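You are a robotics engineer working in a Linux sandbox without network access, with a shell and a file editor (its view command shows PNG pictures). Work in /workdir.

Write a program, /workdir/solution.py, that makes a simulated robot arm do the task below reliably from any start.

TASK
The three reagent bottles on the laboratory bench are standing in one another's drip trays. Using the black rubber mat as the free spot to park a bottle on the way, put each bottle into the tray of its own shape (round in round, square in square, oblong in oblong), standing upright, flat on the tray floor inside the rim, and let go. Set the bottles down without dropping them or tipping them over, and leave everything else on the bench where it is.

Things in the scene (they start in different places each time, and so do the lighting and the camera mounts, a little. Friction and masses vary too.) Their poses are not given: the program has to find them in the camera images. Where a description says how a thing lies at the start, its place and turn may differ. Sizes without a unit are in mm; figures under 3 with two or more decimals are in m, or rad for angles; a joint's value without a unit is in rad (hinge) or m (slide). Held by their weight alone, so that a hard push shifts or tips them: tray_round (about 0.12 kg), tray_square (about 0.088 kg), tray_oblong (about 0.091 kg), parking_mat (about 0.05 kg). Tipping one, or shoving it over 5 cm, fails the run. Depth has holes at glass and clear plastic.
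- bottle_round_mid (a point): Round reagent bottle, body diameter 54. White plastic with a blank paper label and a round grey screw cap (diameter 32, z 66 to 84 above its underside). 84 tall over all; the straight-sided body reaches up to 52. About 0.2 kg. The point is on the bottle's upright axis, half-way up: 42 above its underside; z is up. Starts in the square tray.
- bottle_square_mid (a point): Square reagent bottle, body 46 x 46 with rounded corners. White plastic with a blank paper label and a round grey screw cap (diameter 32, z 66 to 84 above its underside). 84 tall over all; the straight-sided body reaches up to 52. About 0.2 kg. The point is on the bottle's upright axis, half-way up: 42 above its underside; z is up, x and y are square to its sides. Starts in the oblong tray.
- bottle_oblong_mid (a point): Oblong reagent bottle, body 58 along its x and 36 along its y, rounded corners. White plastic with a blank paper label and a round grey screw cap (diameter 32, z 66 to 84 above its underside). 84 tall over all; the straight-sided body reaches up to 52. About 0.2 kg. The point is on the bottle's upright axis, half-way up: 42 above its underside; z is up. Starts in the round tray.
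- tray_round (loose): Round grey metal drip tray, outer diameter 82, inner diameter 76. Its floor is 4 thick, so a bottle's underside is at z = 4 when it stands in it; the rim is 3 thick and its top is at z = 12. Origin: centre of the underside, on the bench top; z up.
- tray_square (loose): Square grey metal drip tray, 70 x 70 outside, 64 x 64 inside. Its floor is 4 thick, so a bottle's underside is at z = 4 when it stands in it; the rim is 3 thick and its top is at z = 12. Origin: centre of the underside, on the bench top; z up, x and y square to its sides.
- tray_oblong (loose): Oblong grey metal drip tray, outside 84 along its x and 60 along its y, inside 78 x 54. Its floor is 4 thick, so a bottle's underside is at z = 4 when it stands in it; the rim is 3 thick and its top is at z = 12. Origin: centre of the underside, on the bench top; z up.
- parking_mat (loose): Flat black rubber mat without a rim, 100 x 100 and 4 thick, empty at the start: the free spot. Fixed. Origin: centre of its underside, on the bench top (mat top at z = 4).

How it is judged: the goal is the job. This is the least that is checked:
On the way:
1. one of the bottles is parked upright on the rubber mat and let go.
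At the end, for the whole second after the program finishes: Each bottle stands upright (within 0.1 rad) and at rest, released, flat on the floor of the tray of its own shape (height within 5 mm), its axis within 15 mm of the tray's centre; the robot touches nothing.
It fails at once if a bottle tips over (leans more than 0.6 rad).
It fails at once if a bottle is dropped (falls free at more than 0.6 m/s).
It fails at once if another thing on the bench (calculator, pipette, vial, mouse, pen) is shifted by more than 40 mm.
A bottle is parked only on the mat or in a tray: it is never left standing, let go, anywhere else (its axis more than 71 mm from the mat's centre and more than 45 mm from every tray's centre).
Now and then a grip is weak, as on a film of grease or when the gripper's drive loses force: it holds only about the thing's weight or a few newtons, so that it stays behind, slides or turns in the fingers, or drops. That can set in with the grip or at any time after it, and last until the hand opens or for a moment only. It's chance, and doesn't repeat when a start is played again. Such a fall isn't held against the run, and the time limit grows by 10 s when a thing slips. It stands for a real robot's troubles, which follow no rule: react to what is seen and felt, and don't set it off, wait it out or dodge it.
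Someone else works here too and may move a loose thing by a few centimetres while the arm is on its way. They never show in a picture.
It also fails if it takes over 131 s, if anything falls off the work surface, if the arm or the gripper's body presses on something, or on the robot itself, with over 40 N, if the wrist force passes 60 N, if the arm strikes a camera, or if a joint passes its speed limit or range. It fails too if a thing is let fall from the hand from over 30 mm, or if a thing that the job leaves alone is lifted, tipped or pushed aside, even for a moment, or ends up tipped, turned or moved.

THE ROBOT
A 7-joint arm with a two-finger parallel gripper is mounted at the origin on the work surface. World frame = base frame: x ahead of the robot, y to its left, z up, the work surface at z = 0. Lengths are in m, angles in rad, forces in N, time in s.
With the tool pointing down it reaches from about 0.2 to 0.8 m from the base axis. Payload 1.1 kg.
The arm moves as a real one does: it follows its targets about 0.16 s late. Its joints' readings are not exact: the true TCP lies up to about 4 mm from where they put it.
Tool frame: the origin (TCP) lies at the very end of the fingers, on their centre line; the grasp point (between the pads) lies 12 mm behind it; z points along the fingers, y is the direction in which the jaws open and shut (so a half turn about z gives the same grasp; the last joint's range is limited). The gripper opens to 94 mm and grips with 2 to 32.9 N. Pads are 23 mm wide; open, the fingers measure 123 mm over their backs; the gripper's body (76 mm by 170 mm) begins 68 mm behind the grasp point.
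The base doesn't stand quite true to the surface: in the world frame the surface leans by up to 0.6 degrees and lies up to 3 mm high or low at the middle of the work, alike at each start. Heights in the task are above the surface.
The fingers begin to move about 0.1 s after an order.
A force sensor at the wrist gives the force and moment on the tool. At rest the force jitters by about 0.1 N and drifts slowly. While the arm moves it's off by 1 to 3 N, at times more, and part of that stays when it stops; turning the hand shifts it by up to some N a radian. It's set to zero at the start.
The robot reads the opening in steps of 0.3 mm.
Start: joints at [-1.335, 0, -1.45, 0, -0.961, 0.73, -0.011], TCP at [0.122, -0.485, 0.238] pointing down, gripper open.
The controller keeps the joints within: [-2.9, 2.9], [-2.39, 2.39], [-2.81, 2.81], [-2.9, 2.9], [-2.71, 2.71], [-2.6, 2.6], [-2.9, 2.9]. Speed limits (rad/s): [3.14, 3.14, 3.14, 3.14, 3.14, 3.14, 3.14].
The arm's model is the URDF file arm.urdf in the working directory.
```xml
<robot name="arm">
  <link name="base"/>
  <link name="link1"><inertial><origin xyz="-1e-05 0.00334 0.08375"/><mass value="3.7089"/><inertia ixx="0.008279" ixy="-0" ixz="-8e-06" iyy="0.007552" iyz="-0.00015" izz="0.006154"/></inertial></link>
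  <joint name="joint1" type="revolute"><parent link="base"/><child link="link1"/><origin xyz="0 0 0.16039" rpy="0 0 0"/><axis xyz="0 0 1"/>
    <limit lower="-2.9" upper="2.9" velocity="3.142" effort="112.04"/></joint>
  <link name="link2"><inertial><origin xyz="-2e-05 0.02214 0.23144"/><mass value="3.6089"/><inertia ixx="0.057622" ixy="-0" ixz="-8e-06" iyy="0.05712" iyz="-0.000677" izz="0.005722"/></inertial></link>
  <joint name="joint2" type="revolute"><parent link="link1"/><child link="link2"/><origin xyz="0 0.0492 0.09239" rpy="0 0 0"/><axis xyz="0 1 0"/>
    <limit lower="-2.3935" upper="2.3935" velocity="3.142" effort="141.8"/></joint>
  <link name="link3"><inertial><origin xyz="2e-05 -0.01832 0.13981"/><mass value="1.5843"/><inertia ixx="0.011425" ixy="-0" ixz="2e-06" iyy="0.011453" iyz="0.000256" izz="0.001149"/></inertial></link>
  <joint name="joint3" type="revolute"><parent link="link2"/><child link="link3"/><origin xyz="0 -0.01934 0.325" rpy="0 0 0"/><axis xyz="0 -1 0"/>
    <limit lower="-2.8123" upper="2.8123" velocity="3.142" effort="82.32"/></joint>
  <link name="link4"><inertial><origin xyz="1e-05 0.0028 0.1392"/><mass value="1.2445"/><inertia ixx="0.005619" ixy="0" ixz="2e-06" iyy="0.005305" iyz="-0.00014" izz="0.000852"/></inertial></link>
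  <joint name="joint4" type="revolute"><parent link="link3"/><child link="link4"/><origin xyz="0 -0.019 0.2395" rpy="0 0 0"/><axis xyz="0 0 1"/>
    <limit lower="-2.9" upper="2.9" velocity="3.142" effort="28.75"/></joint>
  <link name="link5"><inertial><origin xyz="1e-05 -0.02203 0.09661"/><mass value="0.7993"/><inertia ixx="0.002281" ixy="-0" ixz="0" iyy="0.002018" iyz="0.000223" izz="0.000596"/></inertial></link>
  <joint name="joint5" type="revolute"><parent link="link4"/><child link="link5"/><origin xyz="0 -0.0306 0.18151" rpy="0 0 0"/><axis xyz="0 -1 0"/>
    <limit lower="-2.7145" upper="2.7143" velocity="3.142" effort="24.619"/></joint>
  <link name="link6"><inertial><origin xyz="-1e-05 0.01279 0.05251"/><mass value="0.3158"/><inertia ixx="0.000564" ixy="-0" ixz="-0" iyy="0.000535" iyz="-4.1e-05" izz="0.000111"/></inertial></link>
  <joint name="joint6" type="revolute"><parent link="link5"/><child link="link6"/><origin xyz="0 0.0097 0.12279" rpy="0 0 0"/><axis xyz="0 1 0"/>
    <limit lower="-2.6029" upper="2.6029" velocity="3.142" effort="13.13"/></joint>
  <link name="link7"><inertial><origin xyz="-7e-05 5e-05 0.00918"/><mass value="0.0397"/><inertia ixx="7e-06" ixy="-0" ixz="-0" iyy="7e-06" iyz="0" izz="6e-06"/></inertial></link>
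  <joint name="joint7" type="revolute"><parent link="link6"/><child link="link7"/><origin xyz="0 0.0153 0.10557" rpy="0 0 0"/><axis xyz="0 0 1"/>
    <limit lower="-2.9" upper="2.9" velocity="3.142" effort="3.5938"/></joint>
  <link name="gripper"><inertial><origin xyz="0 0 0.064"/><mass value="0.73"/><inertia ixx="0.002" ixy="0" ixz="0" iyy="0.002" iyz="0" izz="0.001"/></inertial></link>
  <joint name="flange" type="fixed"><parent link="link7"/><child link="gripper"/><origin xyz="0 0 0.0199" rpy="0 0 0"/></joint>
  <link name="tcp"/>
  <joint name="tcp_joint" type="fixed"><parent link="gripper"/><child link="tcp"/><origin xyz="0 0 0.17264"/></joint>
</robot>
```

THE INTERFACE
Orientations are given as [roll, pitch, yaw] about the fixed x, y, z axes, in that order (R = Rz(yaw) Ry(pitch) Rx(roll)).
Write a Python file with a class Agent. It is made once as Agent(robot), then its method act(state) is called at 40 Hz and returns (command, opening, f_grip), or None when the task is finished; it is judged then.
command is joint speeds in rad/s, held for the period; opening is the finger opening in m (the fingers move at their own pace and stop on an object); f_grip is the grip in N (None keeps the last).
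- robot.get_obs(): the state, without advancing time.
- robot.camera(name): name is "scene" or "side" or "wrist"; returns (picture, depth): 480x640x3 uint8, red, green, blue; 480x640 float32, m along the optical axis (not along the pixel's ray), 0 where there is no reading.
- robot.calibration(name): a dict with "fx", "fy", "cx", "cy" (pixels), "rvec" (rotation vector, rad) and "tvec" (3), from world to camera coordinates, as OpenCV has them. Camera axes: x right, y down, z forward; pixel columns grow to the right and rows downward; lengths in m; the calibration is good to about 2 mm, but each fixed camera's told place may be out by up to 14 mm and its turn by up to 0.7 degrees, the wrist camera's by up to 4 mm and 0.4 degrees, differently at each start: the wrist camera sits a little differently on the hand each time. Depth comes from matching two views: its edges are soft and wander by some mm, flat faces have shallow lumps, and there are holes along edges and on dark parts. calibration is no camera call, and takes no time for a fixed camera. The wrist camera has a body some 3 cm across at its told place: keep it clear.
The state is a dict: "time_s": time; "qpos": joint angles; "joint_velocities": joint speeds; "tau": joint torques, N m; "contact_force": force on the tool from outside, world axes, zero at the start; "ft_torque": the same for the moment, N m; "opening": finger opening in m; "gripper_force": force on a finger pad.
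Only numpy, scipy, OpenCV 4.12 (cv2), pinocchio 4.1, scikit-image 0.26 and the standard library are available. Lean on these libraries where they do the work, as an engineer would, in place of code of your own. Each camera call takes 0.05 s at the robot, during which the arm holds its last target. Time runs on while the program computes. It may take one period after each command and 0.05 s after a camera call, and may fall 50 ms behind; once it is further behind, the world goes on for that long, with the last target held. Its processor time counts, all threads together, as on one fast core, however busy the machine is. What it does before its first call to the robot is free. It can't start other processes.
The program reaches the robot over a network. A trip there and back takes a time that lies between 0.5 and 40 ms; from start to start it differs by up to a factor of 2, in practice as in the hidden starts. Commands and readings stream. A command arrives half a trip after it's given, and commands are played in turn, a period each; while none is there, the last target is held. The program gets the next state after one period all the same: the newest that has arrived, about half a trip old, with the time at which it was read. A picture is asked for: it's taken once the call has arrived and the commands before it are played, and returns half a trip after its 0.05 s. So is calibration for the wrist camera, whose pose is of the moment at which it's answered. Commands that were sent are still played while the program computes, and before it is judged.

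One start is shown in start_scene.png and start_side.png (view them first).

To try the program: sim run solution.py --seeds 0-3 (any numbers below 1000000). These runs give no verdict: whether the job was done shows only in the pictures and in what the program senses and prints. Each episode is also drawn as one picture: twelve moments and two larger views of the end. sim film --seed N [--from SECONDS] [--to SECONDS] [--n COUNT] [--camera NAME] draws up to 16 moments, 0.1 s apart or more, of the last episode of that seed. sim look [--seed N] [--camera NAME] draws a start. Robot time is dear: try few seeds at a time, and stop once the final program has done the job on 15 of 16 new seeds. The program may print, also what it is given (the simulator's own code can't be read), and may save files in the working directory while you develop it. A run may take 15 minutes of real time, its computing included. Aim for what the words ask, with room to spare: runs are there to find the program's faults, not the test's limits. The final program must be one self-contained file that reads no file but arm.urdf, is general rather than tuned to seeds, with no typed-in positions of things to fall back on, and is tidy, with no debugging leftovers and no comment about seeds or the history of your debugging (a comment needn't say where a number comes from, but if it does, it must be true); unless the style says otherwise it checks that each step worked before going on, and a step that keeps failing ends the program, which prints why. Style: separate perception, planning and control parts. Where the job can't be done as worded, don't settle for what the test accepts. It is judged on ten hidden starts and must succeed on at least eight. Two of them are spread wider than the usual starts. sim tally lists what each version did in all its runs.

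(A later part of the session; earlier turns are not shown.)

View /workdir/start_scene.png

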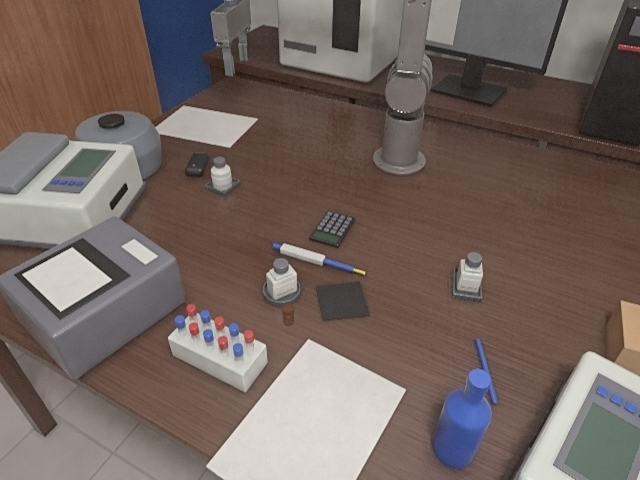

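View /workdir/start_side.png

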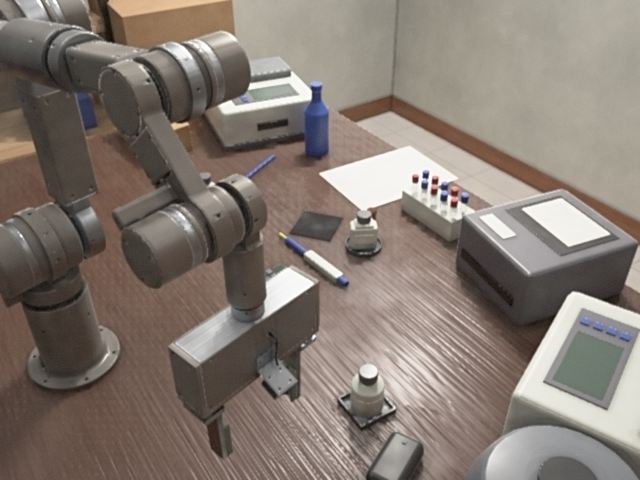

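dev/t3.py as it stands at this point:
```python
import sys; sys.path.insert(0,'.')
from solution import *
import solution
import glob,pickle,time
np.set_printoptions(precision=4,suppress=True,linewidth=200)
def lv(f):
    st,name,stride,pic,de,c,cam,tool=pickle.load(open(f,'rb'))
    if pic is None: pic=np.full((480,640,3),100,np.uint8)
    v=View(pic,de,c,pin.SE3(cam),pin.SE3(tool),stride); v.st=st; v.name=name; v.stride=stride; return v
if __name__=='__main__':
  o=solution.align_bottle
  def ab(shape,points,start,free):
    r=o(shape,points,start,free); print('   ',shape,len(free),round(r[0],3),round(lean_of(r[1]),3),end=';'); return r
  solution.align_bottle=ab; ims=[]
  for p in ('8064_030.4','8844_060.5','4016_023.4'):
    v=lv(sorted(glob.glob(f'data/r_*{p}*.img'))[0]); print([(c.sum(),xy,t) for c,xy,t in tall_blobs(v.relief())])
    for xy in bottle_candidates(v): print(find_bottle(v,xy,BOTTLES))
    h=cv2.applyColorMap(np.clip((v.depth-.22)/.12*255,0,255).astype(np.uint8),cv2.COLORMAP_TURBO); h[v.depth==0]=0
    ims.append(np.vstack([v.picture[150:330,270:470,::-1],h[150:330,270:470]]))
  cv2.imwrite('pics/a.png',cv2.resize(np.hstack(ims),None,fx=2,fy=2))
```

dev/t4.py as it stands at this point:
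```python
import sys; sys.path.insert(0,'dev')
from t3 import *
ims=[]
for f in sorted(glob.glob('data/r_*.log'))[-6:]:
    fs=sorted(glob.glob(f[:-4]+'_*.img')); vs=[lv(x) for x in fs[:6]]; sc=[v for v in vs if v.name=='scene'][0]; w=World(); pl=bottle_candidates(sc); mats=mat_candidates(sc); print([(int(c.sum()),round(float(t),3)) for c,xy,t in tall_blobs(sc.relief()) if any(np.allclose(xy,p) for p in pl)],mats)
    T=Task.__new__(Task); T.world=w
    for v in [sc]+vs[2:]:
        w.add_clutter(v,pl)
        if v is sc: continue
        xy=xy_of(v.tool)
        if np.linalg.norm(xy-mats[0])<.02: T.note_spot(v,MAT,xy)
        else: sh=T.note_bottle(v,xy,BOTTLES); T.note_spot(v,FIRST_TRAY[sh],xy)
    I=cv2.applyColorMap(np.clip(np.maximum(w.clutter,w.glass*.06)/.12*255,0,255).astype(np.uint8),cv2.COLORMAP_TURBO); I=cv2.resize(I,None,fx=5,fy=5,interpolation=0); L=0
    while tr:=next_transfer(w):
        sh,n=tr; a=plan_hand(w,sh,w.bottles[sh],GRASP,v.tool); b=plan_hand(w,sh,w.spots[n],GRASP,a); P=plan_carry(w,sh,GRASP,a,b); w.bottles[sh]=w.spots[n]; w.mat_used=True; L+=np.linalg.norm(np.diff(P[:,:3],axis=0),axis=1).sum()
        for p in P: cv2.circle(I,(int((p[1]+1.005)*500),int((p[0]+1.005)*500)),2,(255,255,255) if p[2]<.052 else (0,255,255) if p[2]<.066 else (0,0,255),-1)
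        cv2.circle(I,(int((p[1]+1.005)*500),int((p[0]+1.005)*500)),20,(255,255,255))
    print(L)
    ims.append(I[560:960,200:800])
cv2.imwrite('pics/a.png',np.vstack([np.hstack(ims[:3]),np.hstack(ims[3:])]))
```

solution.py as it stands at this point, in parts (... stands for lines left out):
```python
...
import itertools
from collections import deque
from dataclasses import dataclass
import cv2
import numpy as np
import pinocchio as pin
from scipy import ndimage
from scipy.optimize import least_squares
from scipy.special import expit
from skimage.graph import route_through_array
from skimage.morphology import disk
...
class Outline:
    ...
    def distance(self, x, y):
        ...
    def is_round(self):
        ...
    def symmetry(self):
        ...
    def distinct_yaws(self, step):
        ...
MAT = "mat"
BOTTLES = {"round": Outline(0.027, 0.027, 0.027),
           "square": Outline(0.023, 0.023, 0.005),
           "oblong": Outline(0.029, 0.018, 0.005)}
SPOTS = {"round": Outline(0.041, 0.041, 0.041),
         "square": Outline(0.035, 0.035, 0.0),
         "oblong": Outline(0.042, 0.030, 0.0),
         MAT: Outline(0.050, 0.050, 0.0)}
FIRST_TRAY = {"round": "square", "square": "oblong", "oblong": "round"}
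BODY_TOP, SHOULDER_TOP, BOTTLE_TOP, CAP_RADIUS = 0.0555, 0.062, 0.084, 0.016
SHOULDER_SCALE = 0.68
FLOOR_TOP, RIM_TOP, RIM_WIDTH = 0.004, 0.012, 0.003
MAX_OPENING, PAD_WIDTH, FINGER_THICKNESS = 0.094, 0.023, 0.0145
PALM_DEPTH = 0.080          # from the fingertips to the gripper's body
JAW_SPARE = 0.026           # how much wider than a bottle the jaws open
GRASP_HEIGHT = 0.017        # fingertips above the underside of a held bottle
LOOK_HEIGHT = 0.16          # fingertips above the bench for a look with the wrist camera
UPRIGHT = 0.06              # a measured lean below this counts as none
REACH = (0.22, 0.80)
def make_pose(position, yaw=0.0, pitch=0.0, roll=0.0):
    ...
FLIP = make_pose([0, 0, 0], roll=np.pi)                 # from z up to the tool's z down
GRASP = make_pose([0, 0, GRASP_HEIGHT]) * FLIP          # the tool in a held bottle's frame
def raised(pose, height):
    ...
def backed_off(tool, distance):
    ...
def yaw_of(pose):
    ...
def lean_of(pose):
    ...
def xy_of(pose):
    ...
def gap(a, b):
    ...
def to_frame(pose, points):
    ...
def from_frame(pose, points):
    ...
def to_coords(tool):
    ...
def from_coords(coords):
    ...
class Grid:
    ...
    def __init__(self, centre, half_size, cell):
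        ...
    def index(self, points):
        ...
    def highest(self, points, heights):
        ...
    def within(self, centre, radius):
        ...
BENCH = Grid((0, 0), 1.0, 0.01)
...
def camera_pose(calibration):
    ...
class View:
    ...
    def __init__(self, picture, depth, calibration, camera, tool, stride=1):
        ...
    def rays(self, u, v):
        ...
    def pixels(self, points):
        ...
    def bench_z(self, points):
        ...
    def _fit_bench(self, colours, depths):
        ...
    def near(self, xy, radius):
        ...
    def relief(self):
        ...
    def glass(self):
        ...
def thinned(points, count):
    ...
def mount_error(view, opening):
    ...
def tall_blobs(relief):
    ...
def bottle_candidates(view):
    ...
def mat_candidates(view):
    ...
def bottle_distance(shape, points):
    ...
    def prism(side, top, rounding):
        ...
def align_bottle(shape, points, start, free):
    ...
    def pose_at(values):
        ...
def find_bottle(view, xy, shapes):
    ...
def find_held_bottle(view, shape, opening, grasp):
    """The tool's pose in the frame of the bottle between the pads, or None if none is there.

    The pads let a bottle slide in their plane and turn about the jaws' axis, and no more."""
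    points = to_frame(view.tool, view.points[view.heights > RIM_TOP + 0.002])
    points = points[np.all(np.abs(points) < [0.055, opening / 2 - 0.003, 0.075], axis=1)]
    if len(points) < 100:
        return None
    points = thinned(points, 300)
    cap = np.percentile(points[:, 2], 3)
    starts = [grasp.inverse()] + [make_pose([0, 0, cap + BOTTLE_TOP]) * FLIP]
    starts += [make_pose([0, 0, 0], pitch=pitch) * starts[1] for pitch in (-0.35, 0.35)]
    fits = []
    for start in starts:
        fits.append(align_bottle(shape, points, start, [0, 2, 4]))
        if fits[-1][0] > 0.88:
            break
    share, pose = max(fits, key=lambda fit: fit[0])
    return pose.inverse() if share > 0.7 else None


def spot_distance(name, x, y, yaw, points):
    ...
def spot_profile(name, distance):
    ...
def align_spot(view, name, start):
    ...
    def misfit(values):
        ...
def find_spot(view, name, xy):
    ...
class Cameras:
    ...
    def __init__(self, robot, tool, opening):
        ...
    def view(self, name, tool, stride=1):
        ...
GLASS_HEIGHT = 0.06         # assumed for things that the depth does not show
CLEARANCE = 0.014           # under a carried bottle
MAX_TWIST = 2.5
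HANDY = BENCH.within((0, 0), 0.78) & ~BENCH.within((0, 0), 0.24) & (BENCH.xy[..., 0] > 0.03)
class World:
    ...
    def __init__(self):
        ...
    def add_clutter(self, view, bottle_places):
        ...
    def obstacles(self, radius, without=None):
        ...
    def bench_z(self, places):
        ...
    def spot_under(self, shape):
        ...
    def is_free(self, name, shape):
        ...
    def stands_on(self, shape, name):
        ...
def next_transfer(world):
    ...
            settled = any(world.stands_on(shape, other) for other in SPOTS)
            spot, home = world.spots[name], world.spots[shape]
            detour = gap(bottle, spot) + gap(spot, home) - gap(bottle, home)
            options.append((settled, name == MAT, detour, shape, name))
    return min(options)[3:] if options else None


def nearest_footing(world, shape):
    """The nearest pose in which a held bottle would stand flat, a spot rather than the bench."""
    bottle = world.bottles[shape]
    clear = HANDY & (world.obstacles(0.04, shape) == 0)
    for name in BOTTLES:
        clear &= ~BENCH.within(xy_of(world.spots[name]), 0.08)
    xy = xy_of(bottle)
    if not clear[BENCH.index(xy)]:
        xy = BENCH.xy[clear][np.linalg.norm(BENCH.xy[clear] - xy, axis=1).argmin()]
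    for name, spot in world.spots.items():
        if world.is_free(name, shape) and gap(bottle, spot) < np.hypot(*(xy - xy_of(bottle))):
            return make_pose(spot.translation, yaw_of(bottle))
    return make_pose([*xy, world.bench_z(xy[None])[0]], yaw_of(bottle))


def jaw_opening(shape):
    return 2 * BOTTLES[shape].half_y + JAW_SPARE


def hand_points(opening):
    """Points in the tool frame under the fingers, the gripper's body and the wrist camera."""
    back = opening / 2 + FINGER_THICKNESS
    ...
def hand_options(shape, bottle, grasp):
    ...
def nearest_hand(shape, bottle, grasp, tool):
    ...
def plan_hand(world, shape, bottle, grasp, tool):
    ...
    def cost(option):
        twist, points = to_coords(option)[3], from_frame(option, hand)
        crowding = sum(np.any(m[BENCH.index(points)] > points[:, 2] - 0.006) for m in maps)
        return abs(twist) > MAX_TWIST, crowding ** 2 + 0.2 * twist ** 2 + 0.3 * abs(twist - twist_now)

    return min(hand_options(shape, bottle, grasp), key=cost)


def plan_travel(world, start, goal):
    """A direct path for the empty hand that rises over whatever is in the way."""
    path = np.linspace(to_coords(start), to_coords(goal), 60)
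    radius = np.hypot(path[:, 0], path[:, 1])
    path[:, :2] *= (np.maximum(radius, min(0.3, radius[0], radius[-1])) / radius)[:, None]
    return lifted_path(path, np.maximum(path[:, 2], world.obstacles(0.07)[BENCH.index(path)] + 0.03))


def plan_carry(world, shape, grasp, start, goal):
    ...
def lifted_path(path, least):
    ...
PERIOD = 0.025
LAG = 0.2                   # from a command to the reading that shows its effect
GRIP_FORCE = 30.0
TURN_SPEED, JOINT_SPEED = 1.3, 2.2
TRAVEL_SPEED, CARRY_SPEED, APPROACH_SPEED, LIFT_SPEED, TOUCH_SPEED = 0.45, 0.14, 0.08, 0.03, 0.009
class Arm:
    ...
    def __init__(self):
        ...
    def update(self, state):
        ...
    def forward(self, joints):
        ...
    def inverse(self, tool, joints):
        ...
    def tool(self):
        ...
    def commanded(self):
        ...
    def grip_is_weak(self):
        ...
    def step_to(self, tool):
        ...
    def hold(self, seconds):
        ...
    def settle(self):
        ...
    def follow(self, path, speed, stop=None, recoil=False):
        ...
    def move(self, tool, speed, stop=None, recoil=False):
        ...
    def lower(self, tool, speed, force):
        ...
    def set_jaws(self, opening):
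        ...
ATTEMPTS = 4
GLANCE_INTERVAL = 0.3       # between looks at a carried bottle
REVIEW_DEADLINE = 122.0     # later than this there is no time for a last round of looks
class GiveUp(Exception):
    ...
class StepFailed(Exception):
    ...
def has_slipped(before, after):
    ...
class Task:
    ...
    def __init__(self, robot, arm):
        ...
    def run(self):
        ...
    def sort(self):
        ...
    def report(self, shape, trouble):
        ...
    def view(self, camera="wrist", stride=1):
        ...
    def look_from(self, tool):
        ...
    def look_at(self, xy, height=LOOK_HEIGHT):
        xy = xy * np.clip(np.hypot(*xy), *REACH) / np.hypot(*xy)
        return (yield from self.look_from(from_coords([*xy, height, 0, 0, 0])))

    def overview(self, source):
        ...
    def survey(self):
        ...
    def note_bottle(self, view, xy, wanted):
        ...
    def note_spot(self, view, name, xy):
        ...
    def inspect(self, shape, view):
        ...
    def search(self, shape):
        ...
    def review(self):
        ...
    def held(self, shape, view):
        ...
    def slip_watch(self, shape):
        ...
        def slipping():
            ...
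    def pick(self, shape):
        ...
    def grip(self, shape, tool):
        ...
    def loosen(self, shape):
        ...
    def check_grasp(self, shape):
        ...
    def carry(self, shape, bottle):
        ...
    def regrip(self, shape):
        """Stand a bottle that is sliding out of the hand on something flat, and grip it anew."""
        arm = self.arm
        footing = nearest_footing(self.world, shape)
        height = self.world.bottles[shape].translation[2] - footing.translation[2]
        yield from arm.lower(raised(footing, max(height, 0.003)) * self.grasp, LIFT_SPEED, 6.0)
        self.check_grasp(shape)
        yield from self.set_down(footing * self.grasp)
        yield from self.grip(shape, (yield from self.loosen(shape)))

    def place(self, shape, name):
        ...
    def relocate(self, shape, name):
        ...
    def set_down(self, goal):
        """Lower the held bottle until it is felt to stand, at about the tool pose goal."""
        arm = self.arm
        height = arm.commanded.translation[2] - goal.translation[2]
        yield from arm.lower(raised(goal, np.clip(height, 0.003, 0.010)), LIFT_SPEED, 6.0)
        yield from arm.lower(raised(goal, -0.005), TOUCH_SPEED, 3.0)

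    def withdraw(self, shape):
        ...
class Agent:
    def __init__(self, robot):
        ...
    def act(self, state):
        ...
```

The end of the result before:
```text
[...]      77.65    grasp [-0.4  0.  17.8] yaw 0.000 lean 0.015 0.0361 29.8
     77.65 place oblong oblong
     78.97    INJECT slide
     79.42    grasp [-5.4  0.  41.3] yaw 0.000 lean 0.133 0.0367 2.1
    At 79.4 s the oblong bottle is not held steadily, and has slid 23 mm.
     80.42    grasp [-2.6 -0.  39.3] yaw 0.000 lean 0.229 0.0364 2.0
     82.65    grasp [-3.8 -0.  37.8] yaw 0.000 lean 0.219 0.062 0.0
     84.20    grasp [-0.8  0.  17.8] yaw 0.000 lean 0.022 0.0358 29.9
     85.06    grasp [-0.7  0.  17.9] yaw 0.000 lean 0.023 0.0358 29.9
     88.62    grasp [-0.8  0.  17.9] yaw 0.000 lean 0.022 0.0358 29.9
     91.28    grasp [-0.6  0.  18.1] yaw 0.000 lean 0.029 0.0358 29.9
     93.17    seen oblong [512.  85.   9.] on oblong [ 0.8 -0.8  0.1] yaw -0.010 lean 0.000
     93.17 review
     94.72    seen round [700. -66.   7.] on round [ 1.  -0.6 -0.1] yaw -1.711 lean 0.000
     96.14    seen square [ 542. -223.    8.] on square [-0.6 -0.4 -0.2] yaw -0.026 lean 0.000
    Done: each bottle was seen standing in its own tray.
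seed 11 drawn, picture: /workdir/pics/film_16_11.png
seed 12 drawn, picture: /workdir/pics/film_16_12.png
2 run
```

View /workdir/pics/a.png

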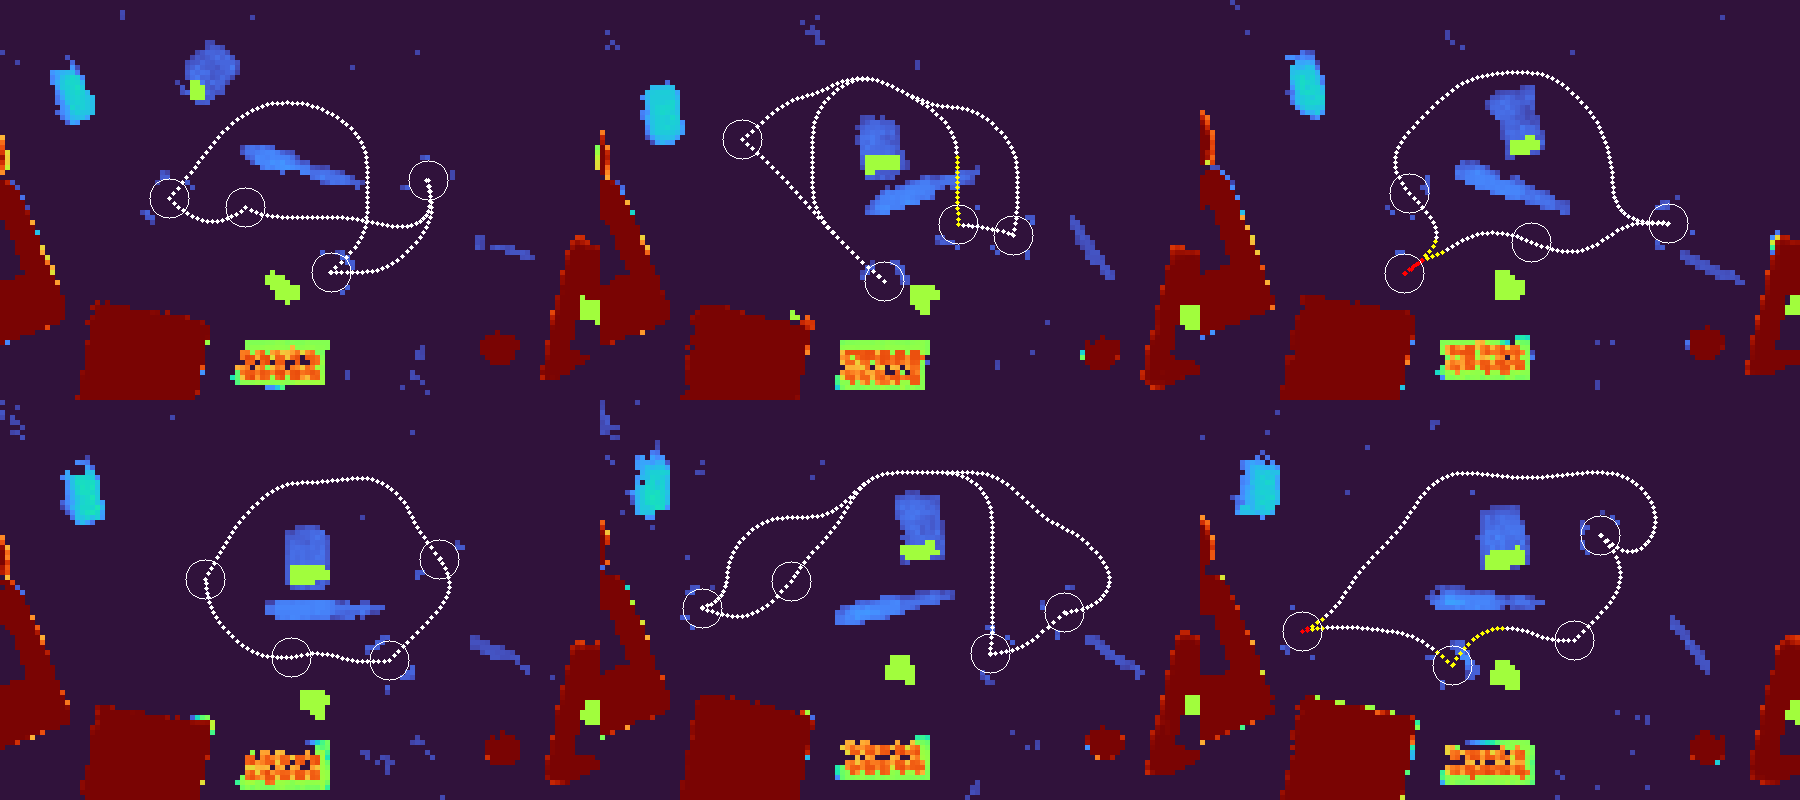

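```bash
cd /workdir; python3 - <<'E'
s=open('solution.py').read()
def rep(a,b):
    global s
    assert s.count(a)==1,(s.count(a),a); s=s.replace(a,b)
def between(a,b,t):
    global s
    i=s.index(a); j=s.index(b,i); s=s[:i]+t+s[j:]
between("def nearest_footing","def jaw_opening",'''def nearest_footing(world, shape):
    """The nearest pose in which a held bottle would stand flat: clear of rims, edges and clutter."""
    bottle = world.bottles[shape]
    xy, z = xy_of(bottle), bottle.translation[2]
    clear = HANDY & (world.obstacles(0.04, shape) == 0)
    for name, spot in world.spots.items():
        clear &= spot_distance(name, *xy_of(spot), yaw_of(spot), BENCH.xy) > 0.04
    has_landed = z < world.bench_z(xy[None])[0] + 0.002
    if not (has_landed or clear[BENCH.index(xy)]):
        xy = BENCH.xy[clear][np.linalg.norm(BENCH.xy[clear] - xy, axis=1).argmin()]
    for name, spot in world.spots.items():
        if world.is_free(name, shape) and gap(bottle, spot) < np.hypot(*(xy - xy_of(bottle))):
            return make_pose(spot.translation, yaw_of(bottle))
    return make_pose([*xy, world.bench_z(xy[None])[0]], yaw_of(bottle))


''')
rep("raised(footing, max(height, 0.003))","raised(footing, max(height, 0.0))")
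rep("np.clip(height, 0.003, 0.010)","np.clip(height, 0.0, 0.010)")
rep('''        return (yield from self.look_from(from_coords([*xy, height''','''        height = max(height, self.world.obstacles(0.07)[BENCH.index(xy)] + 0.03)
        return (yield from self.look_from(from_coords([*xy, height''')
rep('''    return lifted_path(path, np.maximum(path[:, 2], world.obstacles(0.07)[BENCH.index(path)] + 0.03))''',
'''    return lifted_path(path, np.maximum(path[:, 2], travel_height(world, path)))''')
rep("self.world.obstacles(0.07)[BENCH.index(xy)] + 0.03","travel_height(self.world, xy)")
rep("def plan_travel",'''def travel_height(world, places):
    """The least height of the fingertips at which the empty hand is clear, however it is turned."""
    least = np.maximum(world.obstacles(0.07), world.obstacles(0.12) - PALM_DEPTH) + 0.03
    return least[BENCH.index(places)]


def plan_travel''')
rep('''        return abs(twist) > MAX_TWIST, crowding ** 2 + 0.2 * twist ** 2 + 0.3 * abs(twist - twist_now)''','''        turning = 0.2 * twist ** 2 + 0.3 * abs(twist - twist_now)
        return abs(twist) > MAX_TWIST, crowding ** 2 + turning''')
rep("starts = [grasp.inverse()] + [make_pose([0, 0, cap + BOTTLE_TOP]) * FLIP]","starts = [grasp.inverse(), make_pose([0, 0, cap + BOTTLE_TOP]) * FLIP]")
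open('solution.py','w').write(s)
E
cat > dev/t5.py <<'E'
import sys; sys.path.insert(0,'dev')
from t3 import *
f=sorted(glob.glob('data/r_*.log'))[-1]; sc=[v for v in map(lv,sorted(glob.glob(f[:-4]+'_*.img'))[:2]) if v.name=='scene'][0]
H=BENCH.highest(sc.points[~sc.behind_edge],sc.heights[~sc.behind_edge]); L,n=ndimage.label(H>.04); R=np.linalg.norm(BENCH.xy,axis=-1)
for i in range(1,n+1):
    if (L==i).sum()>15 and BENCH.xy[L==i][:,0].mean()>0: print(BENCH.xy[L==i].mean(0),'top',H[L==i].max().round(3),'min r',R[L==i].min().round(2))
E
python3 dev/t5.py
cat solution.py dev/wrap_tail.py - > dev/inj2.py <<'E'
_b,_m=bottle_candidates,mat_candidates
def bottle_candidates(v):
    x=v.camera.translation
    return _b(v)[:1] if x[2]>.7 else _b(v)
def mat_candidates(v): return [] if v.camera.translation[2]>.7 else _m(v)
def _run(self):
    yield from self.survey(); print(_t(),{k:_S(v) for k,v in self.world.spots.items()})
Task.run=_run
E
sim run dev/inj2.py --seeds 13
```

```text
[0.0508 0.0075] top 0.465 min r 0.02
[ 0.137  -0.4858] top 0.411 min r 0.48
[ 0.5786 -0.6599] top 0.173 min r 0.71
[ 0.3635 -0.3926] top 0.089 min r 0.51
[0.4465 0.6176] top 0.085 min r 0.71
[0.5322 0.1903] top 0.09 min r 0.53
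[0.7154 0.5595] top 0.13 min r 0.79
[ 0.6485 -0.2065] top 0.093 min r 0.65
[ 0.8571 -0.3269] top 0.138 min r 0.78
[0.8057 0.3908] top 0.203 min r 0.87
[ 0.8432 -0.043 ] top 0.099 min r 0.79
seed 13: ran (13.37 s, 0.53 s of it while the program computed)
  peaks (forces smoothed over 0.04 s; joint_speed as a share of its limit): {'wrist_N': 1.59, 'joint_speed': 0.47}; upsets: ['parking_mat was moved 32 mm at 6.9 s']
  printed:
    /workdir/data/r_1799215090433306722
     11.81 {'square': '[314.2 297.3   9.7] yaw 0.874 lean 0.000', 'mat': '[700.  -14.7   7.3] yaw 1.450 lean 0.000', 'round': '[ 496.3 -268.1    7.6] yaw 0.148 lean 0.000', 'oblong': '[ 609.  -200.     7.4] yaw 0.453 lean 0.000'}
seed 13 drawn, picture: /workdir/pics/film_17_13.png
1 run
```

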